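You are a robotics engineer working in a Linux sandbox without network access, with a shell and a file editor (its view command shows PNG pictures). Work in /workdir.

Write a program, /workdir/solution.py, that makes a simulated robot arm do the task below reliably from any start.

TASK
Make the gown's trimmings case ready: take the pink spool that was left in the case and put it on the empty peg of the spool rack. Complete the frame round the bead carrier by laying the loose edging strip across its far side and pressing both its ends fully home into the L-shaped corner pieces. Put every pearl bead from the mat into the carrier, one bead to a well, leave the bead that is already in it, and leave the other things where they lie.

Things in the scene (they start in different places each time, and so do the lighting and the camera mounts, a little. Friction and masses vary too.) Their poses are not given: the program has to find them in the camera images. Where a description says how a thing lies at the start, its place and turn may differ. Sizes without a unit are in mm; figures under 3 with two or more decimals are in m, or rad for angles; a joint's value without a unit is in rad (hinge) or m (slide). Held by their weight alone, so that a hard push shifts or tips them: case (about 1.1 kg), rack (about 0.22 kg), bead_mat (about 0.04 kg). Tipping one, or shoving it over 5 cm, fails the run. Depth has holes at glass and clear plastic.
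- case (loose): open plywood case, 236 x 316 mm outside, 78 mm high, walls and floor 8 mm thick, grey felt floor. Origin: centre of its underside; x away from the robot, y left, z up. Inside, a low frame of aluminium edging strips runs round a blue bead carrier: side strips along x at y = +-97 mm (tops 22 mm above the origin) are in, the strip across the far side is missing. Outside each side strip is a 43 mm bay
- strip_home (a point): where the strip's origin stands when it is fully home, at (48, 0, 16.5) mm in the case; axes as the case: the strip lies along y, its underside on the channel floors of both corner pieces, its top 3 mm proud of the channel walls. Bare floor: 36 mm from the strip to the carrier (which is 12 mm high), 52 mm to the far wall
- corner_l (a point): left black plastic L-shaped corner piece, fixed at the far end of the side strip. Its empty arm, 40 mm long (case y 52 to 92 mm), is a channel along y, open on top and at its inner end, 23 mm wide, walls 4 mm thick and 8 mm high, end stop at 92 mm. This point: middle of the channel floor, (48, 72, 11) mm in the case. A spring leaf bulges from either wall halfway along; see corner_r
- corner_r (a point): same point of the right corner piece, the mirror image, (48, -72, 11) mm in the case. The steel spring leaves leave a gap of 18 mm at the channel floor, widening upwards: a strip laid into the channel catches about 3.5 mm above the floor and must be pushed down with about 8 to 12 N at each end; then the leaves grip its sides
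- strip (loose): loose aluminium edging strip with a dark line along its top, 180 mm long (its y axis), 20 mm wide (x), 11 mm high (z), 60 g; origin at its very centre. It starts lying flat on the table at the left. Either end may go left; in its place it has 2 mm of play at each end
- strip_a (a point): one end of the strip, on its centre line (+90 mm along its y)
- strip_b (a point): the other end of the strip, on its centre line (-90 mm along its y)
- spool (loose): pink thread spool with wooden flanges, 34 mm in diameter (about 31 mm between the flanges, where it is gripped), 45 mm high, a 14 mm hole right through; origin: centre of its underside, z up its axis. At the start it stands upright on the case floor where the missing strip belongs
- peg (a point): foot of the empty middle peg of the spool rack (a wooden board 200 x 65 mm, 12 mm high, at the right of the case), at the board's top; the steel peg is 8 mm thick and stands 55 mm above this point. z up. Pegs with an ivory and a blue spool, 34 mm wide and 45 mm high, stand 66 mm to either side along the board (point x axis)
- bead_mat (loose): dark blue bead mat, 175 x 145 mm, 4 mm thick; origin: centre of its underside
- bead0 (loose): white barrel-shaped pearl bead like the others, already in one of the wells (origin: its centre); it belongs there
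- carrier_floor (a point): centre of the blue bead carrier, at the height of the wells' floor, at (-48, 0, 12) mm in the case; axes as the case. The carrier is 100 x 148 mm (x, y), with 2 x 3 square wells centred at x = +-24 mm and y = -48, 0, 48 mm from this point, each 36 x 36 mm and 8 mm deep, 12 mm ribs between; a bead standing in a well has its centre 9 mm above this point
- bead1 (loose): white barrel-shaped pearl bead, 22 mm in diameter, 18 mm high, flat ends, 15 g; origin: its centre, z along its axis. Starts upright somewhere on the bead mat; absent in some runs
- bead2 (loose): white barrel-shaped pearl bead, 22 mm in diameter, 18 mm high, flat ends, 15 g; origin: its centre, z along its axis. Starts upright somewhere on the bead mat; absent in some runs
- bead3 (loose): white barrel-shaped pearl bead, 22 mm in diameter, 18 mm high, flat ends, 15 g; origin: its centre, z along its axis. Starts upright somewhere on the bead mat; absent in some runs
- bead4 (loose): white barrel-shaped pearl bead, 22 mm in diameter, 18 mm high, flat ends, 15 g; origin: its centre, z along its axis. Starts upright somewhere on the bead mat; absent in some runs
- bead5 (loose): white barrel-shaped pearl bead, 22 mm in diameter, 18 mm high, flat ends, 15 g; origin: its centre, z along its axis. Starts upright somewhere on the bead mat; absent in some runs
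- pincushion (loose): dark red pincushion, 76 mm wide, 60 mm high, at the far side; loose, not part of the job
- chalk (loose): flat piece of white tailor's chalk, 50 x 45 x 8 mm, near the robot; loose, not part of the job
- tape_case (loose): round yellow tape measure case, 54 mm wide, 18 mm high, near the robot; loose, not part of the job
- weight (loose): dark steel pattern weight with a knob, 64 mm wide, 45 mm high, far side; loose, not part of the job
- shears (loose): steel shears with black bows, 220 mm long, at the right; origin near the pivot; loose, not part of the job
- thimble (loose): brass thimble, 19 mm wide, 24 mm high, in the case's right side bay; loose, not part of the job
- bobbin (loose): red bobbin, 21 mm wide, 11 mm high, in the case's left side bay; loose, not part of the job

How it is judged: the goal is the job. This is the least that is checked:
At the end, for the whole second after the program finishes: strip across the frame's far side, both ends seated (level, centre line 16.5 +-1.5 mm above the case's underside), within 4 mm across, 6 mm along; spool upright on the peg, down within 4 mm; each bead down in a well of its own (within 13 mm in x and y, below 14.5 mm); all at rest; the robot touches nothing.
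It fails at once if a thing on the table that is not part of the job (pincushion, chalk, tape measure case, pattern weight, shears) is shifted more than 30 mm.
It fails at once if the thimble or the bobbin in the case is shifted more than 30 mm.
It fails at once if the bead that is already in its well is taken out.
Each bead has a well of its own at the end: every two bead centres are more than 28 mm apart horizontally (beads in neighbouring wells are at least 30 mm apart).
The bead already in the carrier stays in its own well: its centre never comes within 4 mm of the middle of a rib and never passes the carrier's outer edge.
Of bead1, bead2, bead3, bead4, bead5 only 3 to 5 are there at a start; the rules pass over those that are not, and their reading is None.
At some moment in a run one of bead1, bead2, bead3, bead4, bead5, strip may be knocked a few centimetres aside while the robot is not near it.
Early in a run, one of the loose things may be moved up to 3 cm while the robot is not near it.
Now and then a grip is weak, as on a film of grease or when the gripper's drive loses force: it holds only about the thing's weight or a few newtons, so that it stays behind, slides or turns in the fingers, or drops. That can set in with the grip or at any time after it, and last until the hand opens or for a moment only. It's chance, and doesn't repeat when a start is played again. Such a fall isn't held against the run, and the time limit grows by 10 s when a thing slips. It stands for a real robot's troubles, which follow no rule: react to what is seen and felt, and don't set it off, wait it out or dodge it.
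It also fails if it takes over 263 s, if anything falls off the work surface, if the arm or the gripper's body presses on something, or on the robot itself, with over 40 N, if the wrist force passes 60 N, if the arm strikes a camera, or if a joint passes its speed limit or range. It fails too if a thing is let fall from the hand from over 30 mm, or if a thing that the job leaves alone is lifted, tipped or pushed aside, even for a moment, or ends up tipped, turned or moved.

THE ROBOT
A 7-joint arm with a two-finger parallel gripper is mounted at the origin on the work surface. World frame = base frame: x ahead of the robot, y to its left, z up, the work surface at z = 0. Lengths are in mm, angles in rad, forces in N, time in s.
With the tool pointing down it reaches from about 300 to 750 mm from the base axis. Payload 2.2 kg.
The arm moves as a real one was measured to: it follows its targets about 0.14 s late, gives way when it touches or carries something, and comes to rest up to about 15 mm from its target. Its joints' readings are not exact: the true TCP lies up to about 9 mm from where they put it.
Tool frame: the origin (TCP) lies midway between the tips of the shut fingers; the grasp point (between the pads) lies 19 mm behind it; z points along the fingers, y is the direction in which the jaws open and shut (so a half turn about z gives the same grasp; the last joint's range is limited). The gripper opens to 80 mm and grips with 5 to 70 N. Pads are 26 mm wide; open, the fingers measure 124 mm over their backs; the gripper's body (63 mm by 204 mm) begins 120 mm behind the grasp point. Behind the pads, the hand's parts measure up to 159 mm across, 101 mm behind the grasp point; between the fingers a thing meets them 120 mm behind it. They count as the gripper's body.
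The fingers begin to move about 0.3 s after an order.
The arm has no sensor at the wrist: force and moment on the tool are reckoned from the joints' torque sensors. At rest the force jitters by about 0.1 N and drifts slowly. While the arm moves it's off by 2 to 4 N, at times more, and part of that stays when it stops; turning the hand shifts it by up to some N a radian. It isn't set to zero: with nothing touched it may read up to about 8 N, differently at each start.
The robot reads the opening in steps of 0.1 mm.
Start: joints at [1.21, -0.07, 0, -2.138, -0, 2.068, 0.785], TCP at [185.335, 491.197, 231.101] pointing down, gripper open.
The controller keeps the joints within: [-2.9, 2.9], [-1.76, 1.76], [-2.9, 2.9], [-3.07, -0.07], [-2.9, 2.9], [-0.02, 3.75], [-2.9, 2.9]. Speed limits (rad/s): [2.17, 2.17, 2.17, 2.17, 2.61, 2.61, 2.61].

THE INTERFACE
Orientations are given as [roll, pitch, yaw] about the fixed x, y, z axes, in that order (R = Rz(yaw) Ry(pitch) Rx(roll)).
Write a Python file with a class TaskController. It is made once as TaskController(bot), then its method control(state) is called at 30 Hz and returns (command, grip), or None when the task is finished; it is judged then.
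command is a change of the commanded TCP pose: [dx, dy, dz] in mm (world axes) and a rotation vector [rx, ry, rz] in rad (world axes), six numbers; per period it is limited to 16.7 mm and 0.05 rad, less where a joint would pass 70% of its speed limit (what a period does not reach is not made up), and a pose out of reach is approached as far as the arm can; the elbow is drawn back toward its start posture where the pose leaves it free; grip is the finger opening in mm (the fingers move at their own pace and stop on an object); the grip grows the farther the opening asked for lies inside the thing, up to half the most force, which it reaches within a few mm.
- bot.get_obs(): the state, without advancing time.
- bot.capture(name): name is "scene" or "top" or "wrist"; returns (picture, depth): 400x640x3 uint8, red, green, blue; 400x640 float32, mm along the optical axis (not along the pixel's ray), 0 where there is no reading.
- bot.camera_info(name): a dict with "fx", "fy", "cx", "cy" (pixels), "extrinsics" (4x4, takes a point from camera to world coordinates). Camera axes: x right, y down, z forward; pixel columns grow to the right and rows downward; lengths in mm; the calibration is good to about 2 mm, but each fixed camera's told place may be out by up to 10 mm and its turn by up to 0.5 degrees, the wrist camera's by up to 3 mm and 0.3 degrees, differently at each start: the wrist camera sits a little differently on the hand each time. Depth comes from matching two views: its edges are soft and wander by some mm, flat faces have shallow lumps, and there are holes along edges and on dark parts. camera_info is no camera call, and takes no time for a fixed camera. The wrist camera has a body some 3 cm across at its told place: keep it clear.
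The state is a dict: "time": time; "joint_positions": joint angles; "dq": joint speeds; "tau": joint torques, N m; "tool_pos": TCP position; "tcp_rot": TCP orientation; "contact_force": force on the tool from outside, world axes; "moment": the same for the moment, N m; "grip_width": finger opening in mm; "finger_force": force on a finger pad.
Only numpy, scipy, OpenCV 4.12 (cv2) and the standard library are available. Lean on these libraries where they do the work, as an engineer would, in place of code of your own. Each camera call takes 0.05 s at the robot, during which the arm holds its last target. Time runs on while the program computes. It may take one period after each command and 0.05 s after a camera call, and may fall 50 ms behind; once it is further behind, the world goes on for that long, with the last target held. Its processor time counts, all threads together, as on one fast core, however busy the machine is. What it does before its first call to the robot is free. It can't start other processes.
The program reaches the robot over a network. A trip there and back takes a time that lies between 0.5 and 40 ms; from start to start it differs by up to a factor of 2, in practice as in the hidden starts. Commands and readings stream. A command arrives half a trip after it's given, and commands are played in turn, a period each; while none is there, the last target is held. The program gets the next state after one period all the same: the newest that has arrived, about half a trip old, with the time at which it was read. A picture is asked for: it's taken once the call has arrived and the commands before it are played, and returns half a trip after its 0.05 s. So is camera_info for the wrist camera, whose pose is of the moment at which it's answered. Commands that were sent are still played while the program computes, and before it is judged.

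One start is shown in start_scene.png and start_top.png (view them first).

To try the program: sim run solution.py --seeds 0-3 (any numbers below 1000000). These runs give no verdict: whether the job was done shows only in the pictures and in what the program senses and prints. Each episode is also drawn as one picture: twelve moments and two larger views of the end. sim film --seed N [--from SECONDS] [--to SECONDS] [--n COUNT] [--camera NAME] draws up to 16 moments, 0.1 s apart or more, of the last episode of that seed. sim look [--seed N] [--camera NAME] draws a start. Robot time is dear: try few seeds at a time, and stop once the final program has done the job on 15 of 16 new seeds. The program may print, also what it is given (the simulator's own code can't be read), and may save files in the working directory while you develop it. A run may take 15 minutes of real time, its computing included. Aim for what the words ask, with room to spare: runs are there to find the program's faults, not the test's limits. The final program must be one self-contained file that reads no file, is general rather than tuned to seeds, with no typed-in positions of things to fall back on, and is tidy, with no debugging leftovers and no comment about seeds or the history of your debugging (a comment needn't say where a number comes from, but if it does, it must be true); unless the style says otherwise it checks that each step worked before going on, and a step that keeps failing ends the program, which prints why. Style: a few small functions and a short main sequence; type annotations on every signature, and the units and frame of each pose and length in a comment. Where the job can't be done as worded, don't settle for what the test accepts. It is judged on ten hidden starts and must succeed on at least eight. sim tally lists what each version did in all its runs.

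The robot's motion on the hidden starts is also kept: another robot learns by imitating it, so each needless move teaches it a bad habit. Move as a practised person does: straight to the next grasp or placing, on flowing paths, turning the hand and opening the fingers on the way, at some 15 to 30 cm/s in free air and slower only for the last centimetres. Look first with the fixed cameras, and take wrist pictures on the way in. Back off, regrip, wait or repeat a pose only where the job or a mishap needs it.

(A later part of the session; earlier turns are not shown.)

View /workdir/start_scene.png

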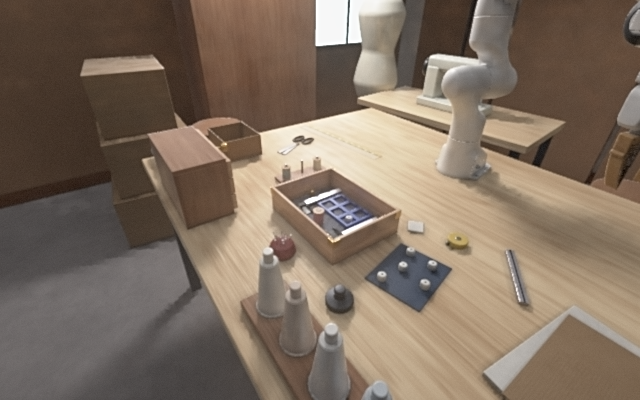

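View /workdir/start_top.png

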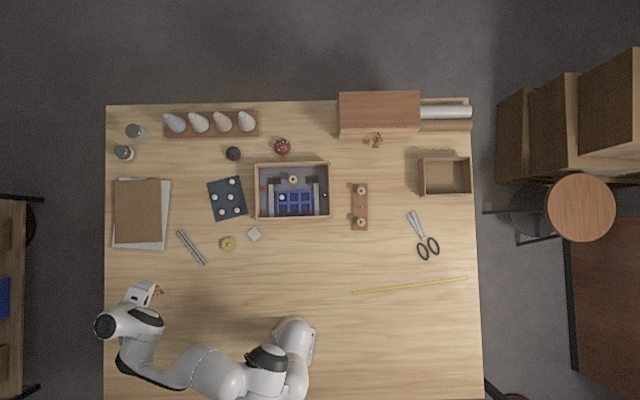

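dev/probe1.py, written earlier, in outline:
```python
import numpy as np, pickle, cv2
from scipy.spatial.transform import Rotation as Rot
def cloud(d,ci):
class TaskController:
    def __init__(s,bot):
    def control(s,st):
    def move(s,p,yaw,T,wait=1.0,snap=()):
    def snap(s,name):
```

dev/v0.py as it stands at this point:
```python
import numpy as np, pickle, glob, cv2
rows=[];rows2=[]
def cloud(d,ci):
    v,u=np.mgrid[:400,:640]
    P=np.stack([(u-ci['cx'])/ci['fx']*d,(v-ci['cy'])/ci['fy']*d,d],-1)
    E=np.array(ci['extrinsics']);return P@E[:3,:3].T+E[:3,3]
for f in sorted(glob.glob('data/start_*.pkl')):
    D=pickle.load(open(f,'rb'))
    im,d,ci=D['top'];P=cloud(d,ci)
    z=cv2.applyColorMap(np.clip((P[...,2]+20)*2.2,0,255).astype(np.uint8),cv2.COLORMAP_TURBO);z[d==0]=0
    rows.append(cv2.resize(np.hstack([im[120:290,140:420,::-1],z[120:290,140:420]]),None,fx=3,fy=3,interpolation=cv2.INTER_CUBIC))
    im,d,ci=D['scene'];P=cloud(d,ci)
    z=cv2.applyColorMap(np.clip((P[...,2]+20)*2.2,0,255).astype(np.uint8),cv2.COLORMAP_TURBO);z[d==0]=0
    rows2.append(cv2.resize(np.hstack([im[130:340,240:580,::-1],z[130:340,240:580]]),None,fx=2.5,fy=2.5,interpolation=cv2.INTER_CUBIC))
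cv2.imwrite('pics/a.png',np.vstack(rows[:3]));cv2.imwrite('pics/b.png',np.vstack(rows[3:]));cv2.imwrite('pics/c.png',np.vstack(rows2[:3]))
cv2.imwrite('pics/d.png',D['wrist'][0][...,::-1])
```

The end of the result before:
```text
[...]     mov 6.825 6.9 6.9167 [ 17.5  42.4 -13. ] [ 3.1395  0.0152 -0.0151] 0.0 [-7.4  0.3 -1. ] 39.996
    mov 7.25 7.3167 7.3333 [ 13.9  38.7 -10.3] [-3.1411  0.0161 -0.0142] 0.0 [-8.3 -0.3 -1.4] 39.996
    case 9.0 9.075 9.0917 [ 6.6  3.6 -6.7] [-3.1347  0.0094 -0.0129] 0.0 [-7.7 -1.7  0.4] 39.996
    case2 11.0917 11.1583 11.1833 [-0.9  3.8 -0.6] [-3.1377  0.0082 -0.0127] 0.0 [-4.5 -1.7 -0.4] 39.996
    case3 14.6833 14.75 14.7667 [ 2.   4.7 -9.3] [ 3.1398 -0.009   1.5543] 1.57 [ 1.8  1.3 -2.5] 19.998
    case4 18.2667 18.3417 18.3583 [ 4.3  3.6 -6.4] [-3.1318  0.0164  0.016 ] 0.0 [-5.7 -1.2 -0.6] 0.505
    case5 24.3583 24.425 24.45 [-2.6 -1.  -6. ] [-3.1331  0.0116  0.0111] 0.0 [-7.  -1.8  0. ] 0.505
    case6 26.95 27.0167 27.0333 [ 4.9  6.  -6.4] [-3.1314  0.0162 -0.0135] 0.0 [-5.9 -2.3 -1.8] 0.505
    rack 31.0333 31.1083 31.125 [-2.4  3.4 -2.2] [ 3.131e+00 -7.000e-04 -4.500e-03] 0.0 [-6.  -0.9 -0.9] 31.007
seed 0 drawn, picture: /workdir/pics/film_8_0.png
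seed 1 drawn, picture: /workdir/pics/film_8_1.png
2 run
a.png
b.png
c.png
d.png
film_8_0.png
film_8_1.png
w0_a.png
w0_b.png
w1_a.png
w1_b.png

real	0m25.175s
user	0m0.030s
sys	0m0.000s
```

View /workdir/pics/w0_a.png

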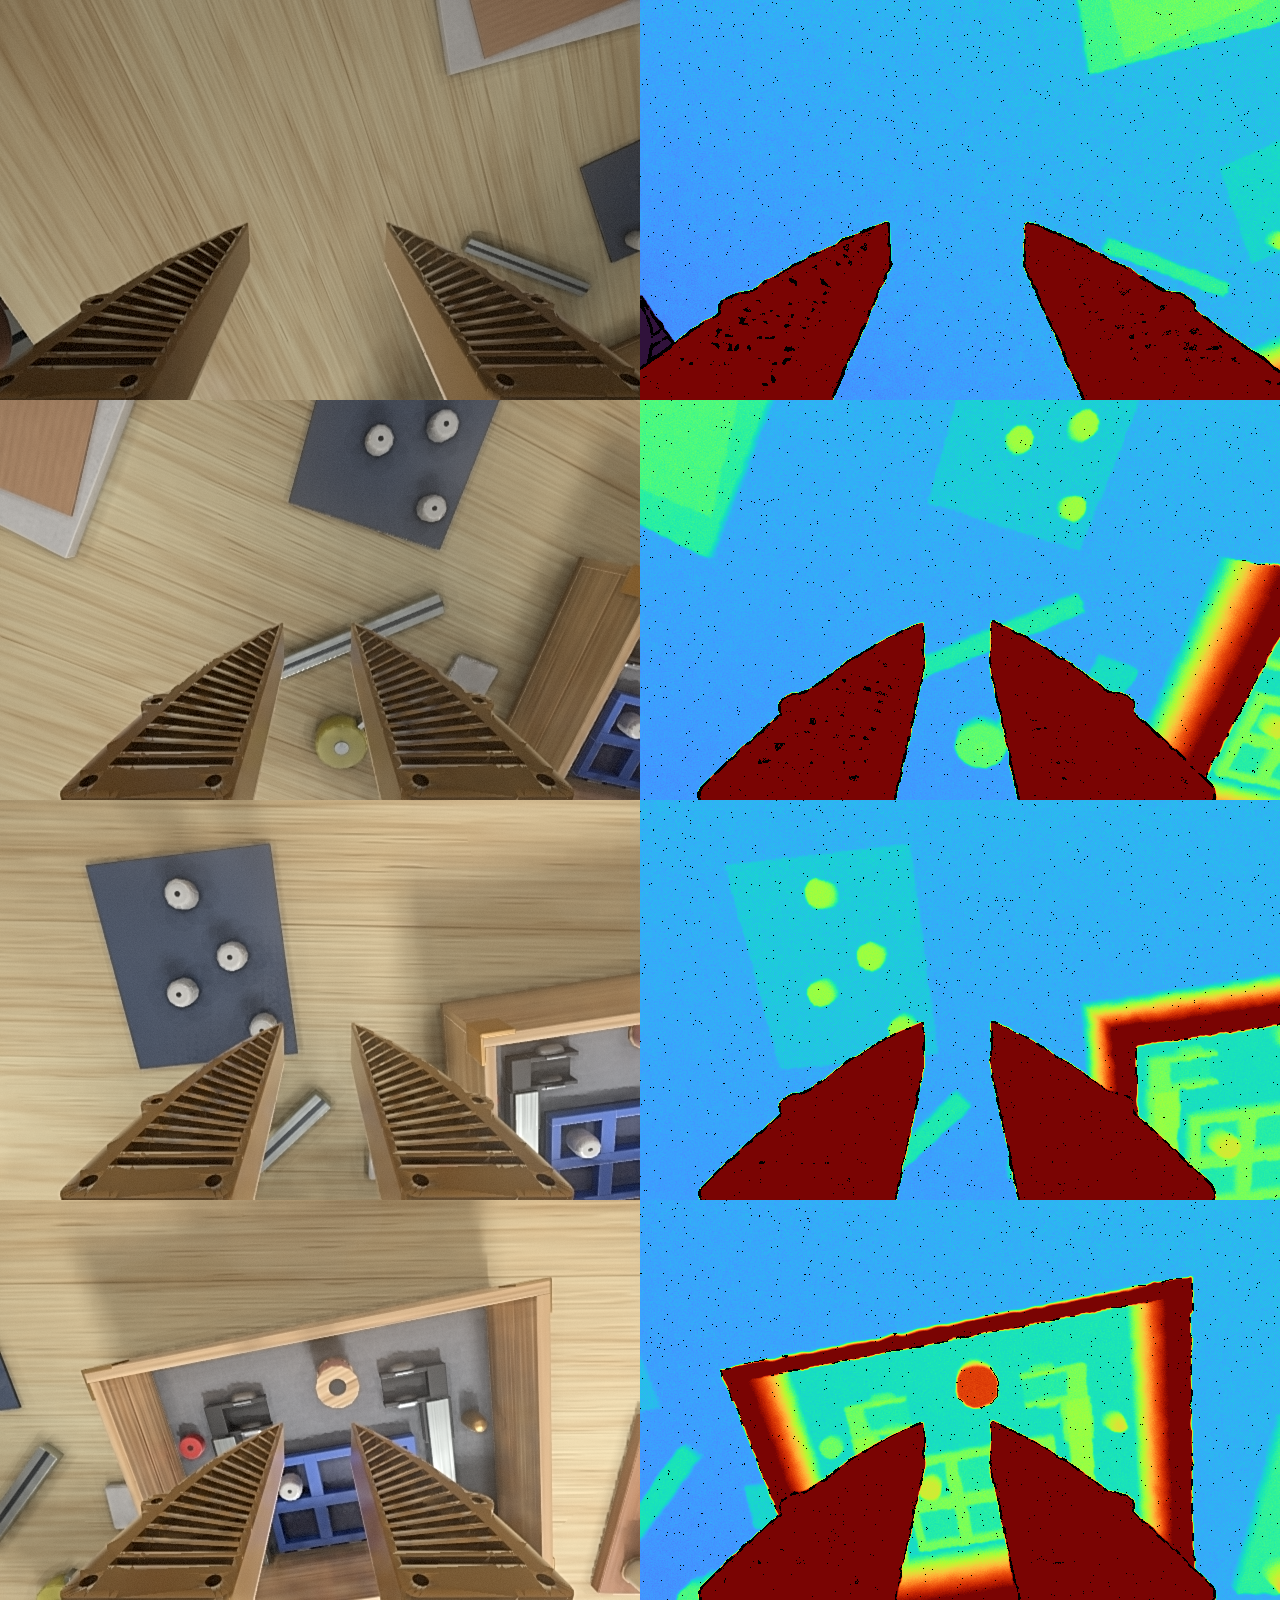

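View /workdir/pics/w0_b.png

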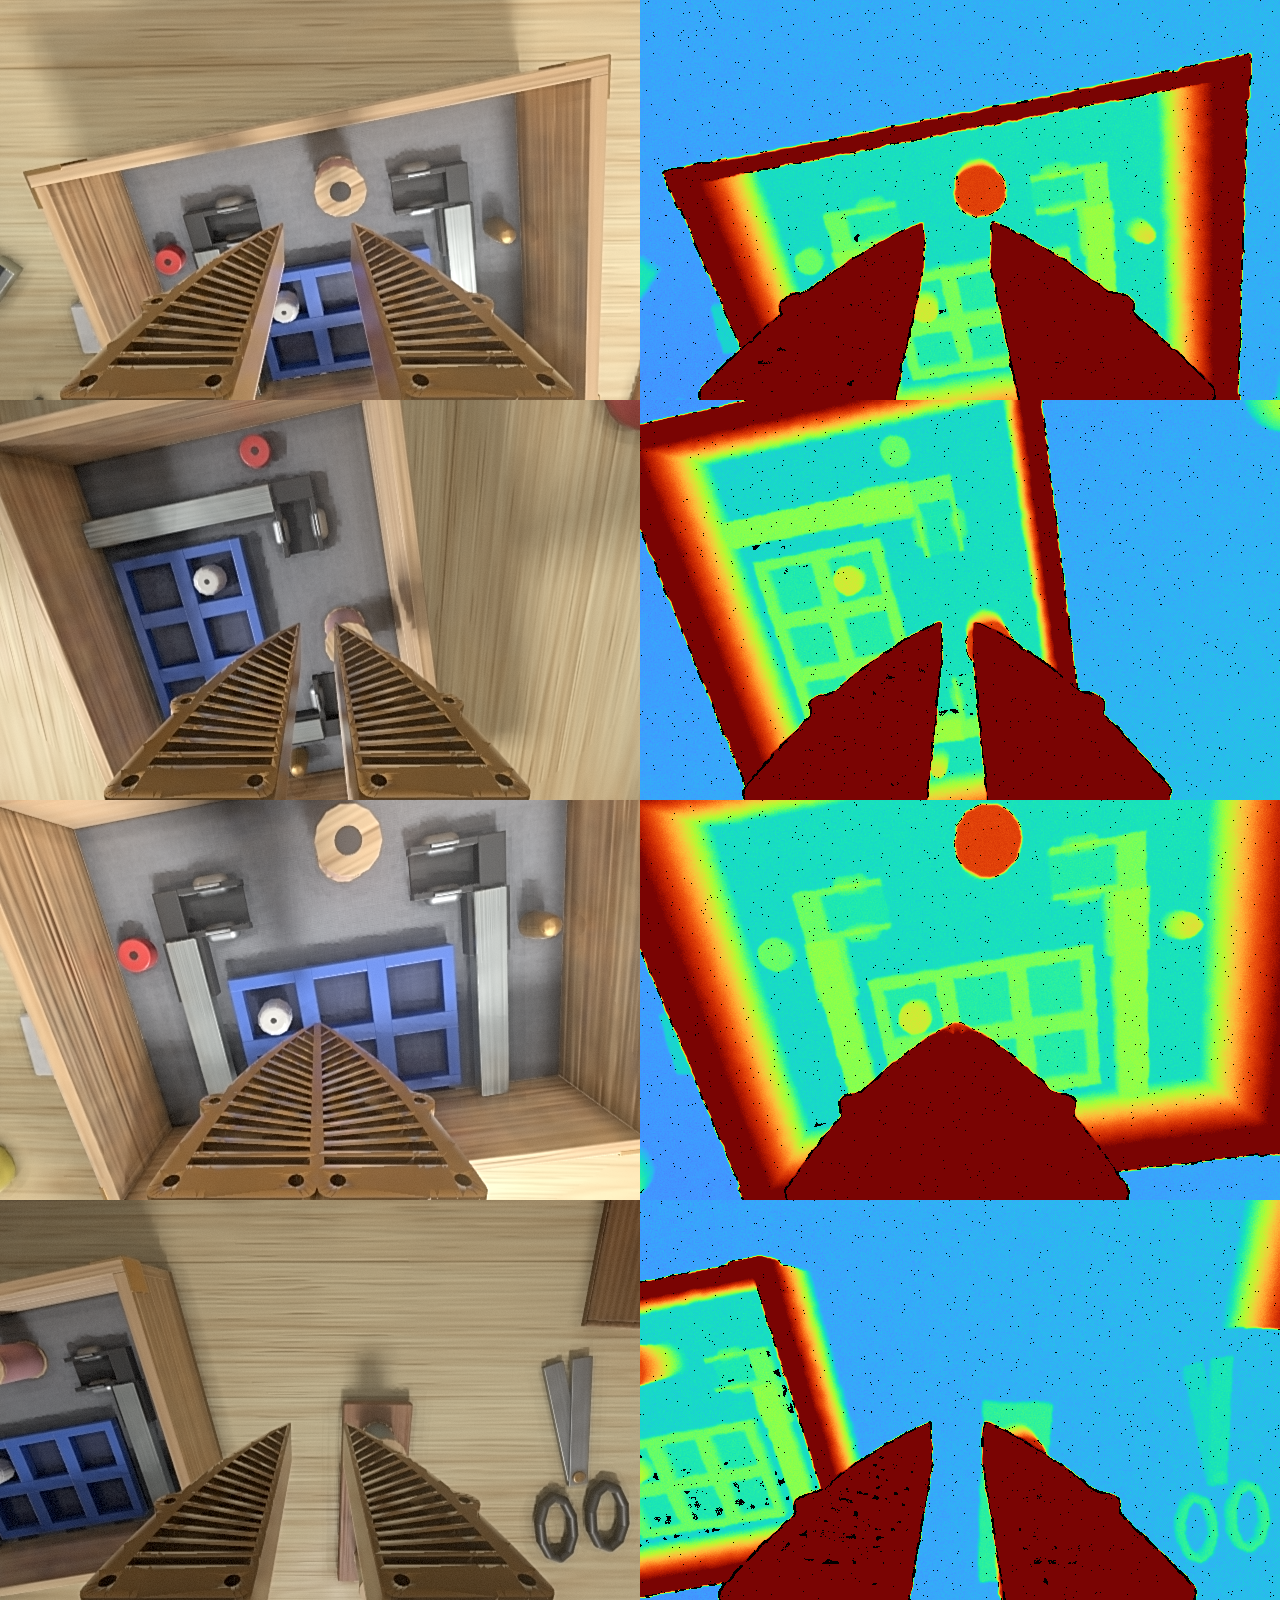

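```bash
cd /workdir; cat > dev/plot.py <<'E'
import numpy as np,cv2
def plot(t,series,W=1600,H=260,title=''):
    im=np.full((H,W,3),255,np.uint8);Y=np.array(series,float);lo,hi=np.nanmin(Y),np.nanmax(Y)+1e-9
    X=((t-t[0])/(t[-1]-t[0])*(W-70)+60)
    for g in np.linspace(lo,hi,7):
        y=int(H-20-(g-lo)/(hi-lo)*(H-35));cv2.line(im,(60,y),(W,y),(225,)*3);cv2.putText(im,'%.3g'%g,(0,y),0,.4,(0,0,0))
    for g in np.arange(np.ceil(t[0]),t[-1],max(1,int((t[-1]-t[0])/30))):
        x=int(np.interp(g,t,X));cv2.line(im,(x,0),(x,H),(225,)*3);cv2.putText(im,'%d'%g,(x,H-4),0,.4,(0,0,0))
    for y,c in zip(Y,[(0,0,220),(0,160,0),(220,0,0),(0,0,0),(200,0,200),(0,160,200)]):
        cv2.polylines(im,[np.c_[X,H-20-(y-lo)/(hi-lo)*(H-35)].astype(np.int32)],False,c,1,cv2.LINE_AA)
    cv2.putText(im,title,(70,14),0,.5,(0,0,0));return im
E
cat > dev/v2.py <<'E'
import numpy as np, pickle, glob, cv2,sys
from probe1 import cloud,Rot
from plot import plot
np.set_printoptions(precision=3,suppress=True,linewidth=150)
for k,f in enumerate(sorted(glob.glob('data/p1_*'))):
    log,pics=pickle.load(open(f,'rb'))
    for name,im,d,ci,a,b,c in pics:
        P=cloud(d,ci)[d>0];f_=im[d>0].astype(float);Q=P[(abs(P[:,2])<22)&(f_[:,0]>1.2*f_[:,2])];c0=c['tool_pos']
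        R=Rot.from_euler('xyz',c['tcp_rot']).as_matrix();E=ci['extrinsics']
        if len(Q)<3000:continue
        for th in (8,4,2,1.5,1.5):
            A=np.c_[Q[:,:2]-c0[:2],np.ones(len(Q))];w=np.linalg.lstsq(A,Q[:,2],rcond=None)[0];r=Q[:,2]-A@w;Q=Q[abs(r)<th]
        print(name,c0,'plane',w*[1000,1000,1],r.std().round(2),'cam',R.T@(E[:3,3]-c0))
    print(R.T@E[:3,:3])
    t=np.array([l[0]['time'] for l in log]);p=np.array([l[0]['tool_pos'] for l in log]);c=np.array([l[1] for l in log])
    rv=np.array([(Rot.from_euler('xyz',l[0]['tcp_rot'])*Rot.from_euler('xyz',[np.pi,0,l[2]]).inv()).as_rotvec() for l in log])
    F=np.array([l[0]['contact_force'] for l in log]);m=(t>18)&(t<27.3)
    cv2.imwrite('pics/dyn%d.png'%k,np.vstack([plot(t,np.clip(p-c,-20,20).T,title='err'),plot(t,np.clip(rv,-.04,.04).T,title='rot'),plot(t,F.T,title='F'),plot(t[m],np.c_[p[m]-c[m][0],c[m,:2]-c[m][0,:2]].T,H=400),plot(t,[[l[0]['grip_width'] for l in log],[l[3] for l in log]])]))
crops=[]
for f in sorted(glob.glob('data/start_*')):
    D=pickle.load(open(f,'rb'));im,d,ci=D['wrist'];st=D['st'];R=Rot.from_euler('xyz',st['tcp_rot']).as_matrix()
    P=(cloud(d,ci)-st['tool_pos'])@R
    out=[]
    for sg in(-1,1):
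        Q=P[(d>0)&(d<230)&(P[...,1]*sg>0)]
        out+=[np.median(Q[(abs(Q[:,0])<6)&(Q[:,2]<-20)&(Q[:,2]>-70),1])]
        out+=[np.median(Q[(abs(Q[:,1])>44)&(abs(Q[:,2]-z)<4),0]) for z in (-20,-50,-80,-100)]
    print(np.array(out))
    crops.append(cv2.resize(im[200:,:,::-1],None,fx=1.3,fy=1.3))
cv2.imwrite('pics/f.png',np.vstack(crops))
Q=P[(d>0)&(d<230)];im=np.zeros((700,1500,3),np.uint8)
for q in Q:
    cv2.circle(im,(int(600+q[1]*5),int(620+q[2]*5)),0,(255,255,255));cv2.circle(im,(int(1300+q[0]*5),int(620+q[2]*5)),0,(255,255,255))
for x in (400,800,1300,1365,1235):cv2.line(im,(x,0),(x,700),(0,0,255))
cv2.line(im,(0,620),(1500,620),(0,0,255))
cv2.imwrite('pics/g.png',np.vstack([im,cv2.resize(D['wrist'][0][200:,:300,::-1],None,fx=5,fy=5,interpolation=cv2.INTER_CUBIC)]))
E
python3 dev/v2.py
```

View /workdir/pics/dyn0.png

View /workdir/pics/g.png

View /workdir/pics/f.png

View /workdir/pics/film_8_0.png

```text
open [185.86  491.193 230.955] plane [7.994 3.834 4.637] 0.69 cam [  74.525   -1.258 -185.248]
strip [425.726 324.8   128.971] plane [7.638 0.742 4.201] 0.65 cam [  74.525   -1.26  -185.249]
mat [555.795 219.329  97.852] plane [ 7.541 -0.806  4.402] 0.64 cam [  74.527   -1.254 -185.253]
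mov [548.822 101.703 105.481] plane [ 7.055 -2.207  7.112] 0.64 cam [  74.523   -1.256 -185.244]
mov [531.664  22.454 115.214] plane [ 6.626 -3.562  5.607] 0.65 cam [  74.525   -1.257 -185.249]
case [517.134 -50.632 123.277] plane [ 5.547 -5.18   4.097] 0.65 cam [  74.527   -1.26  -185.253]
case2 [509.686 -50.417  79.374] plane [ 5.734 -4.65   3.878] 0.64 cam [  74.527   -1.259 -185.247]
case3 [512.621 -49.564  90.749] plane [ 6.545 -7.579  3.922] 0.63 cam [  74.523   -1.257 -185.248]
case4 [424.905 -50.665  53.562] plane [55.656 -7.125 10.16 ] 0.79 cam [  74.527   -1.255 -185.251]
case5 [426.995 -46.281  53.982] plane [52.188 -7.999  9.581] 0.79 cam [  74.529   -1.257 -185.252]
case6 [416.43  -57.296  53.639] plane [58.249 -6.624 10.498] 0.83 cam [  74.524   -1.258 -185.244]
rack [ 497.681 -326.42   127.76 ] plane [ 2.126 -8.014  4.553] 0.65 cam [  74.53    -1.263 -185.248]
[[-0.    -0.968 -0.25 ]
 [ 1.    -0.     0.   ]
 [-0.    -0.25   0.968]]
open [185.855 491.192 230.951] plane [5.233 5.205 3.324] 0.69 cam [  74.527   -1.255 -185.253]
strip [425.724 324.807 128.962] plane [6.754 3.658 3.344] 0.65 cam [  74.524   -1.262 -185.253]
mat [555.788 219.367  97.845] plane [7.739 2.398 3.648] 0.64 cam [  74.529   -1.254 -185.25 ]
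mov [548.048  63.923 106.351] plane [7.36  1.13  6.965] 0.64 cam [  74.529   -1.252 -185.254]
mov [530.36  -34.019 115.533] plane [ 8.185 -0.988  5.101] 0.65 cam [  74.526   -1.257 -185.251]
case [ 515.874 -122.166  122.138] plane [ 4.771 -3.273  3.32 ] 0.65 cam [  74.525   -1.252 -185.254]
case2 [ 508.987 -120.741   79.13 ] plane [ 4.839 -2.734  3.261] 0.63 cam [  74.526   -1.269 -185.252]
case3 [ 511.936 -120.43    90.81 ] plane [ 2.625 -8.367  3.229] 0.63 cam [  74.525   -1.254 -185.261]
case4 [ 424.055 -122.611   53.485] plane [ 41.075 -14.284  10.516] 0.77 cam [  74.525   -1.256 -185.252]
case5 [ 427.71 -114.76   53.86] plane [ 17.506 -27.016   9.664] 0.8 cam [  74.528   -1.257 -185.252]
case6 [ 415.997 -129.236   53.551] plane [60.327 -4.043 10.836] 0.83 cam [  74.525   -1.256 -185.252]
rack [ 496.942 -327.158  128.091] plane [ 2.456 -5.268  3.708] 0.65 cam [  74.528   -1.261 -185.249]
[[-0.    -0.968 -0.25 ]
 [ 1.    -0.     0.   ]
 [-0.    -0.25   0.968]]
[-41.408  10.14   10.921  11.539  11.67   38.345  10.128  10.885  11.812  11.929]
[-39.286  12.249  12.825  13.38   13.463  40.642  12.253  12.987  13.574  13.664]
[-38.776  13.495  14.545  15.069  15.09   41.29   13.342  13.841  14.577  14.658]
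[-39.153   9.096  10.065  10.651  10.62   40.948   9.366   9.639  10.296  10.446]
[-38.554   9.488  10.501  11.052  11.184  41.571   9.838  10.194  11.06   11.229]
[-39.627  10.855  11.944  12.776  12.902  40.698  11.644  12.117  12.626  12.779]
```

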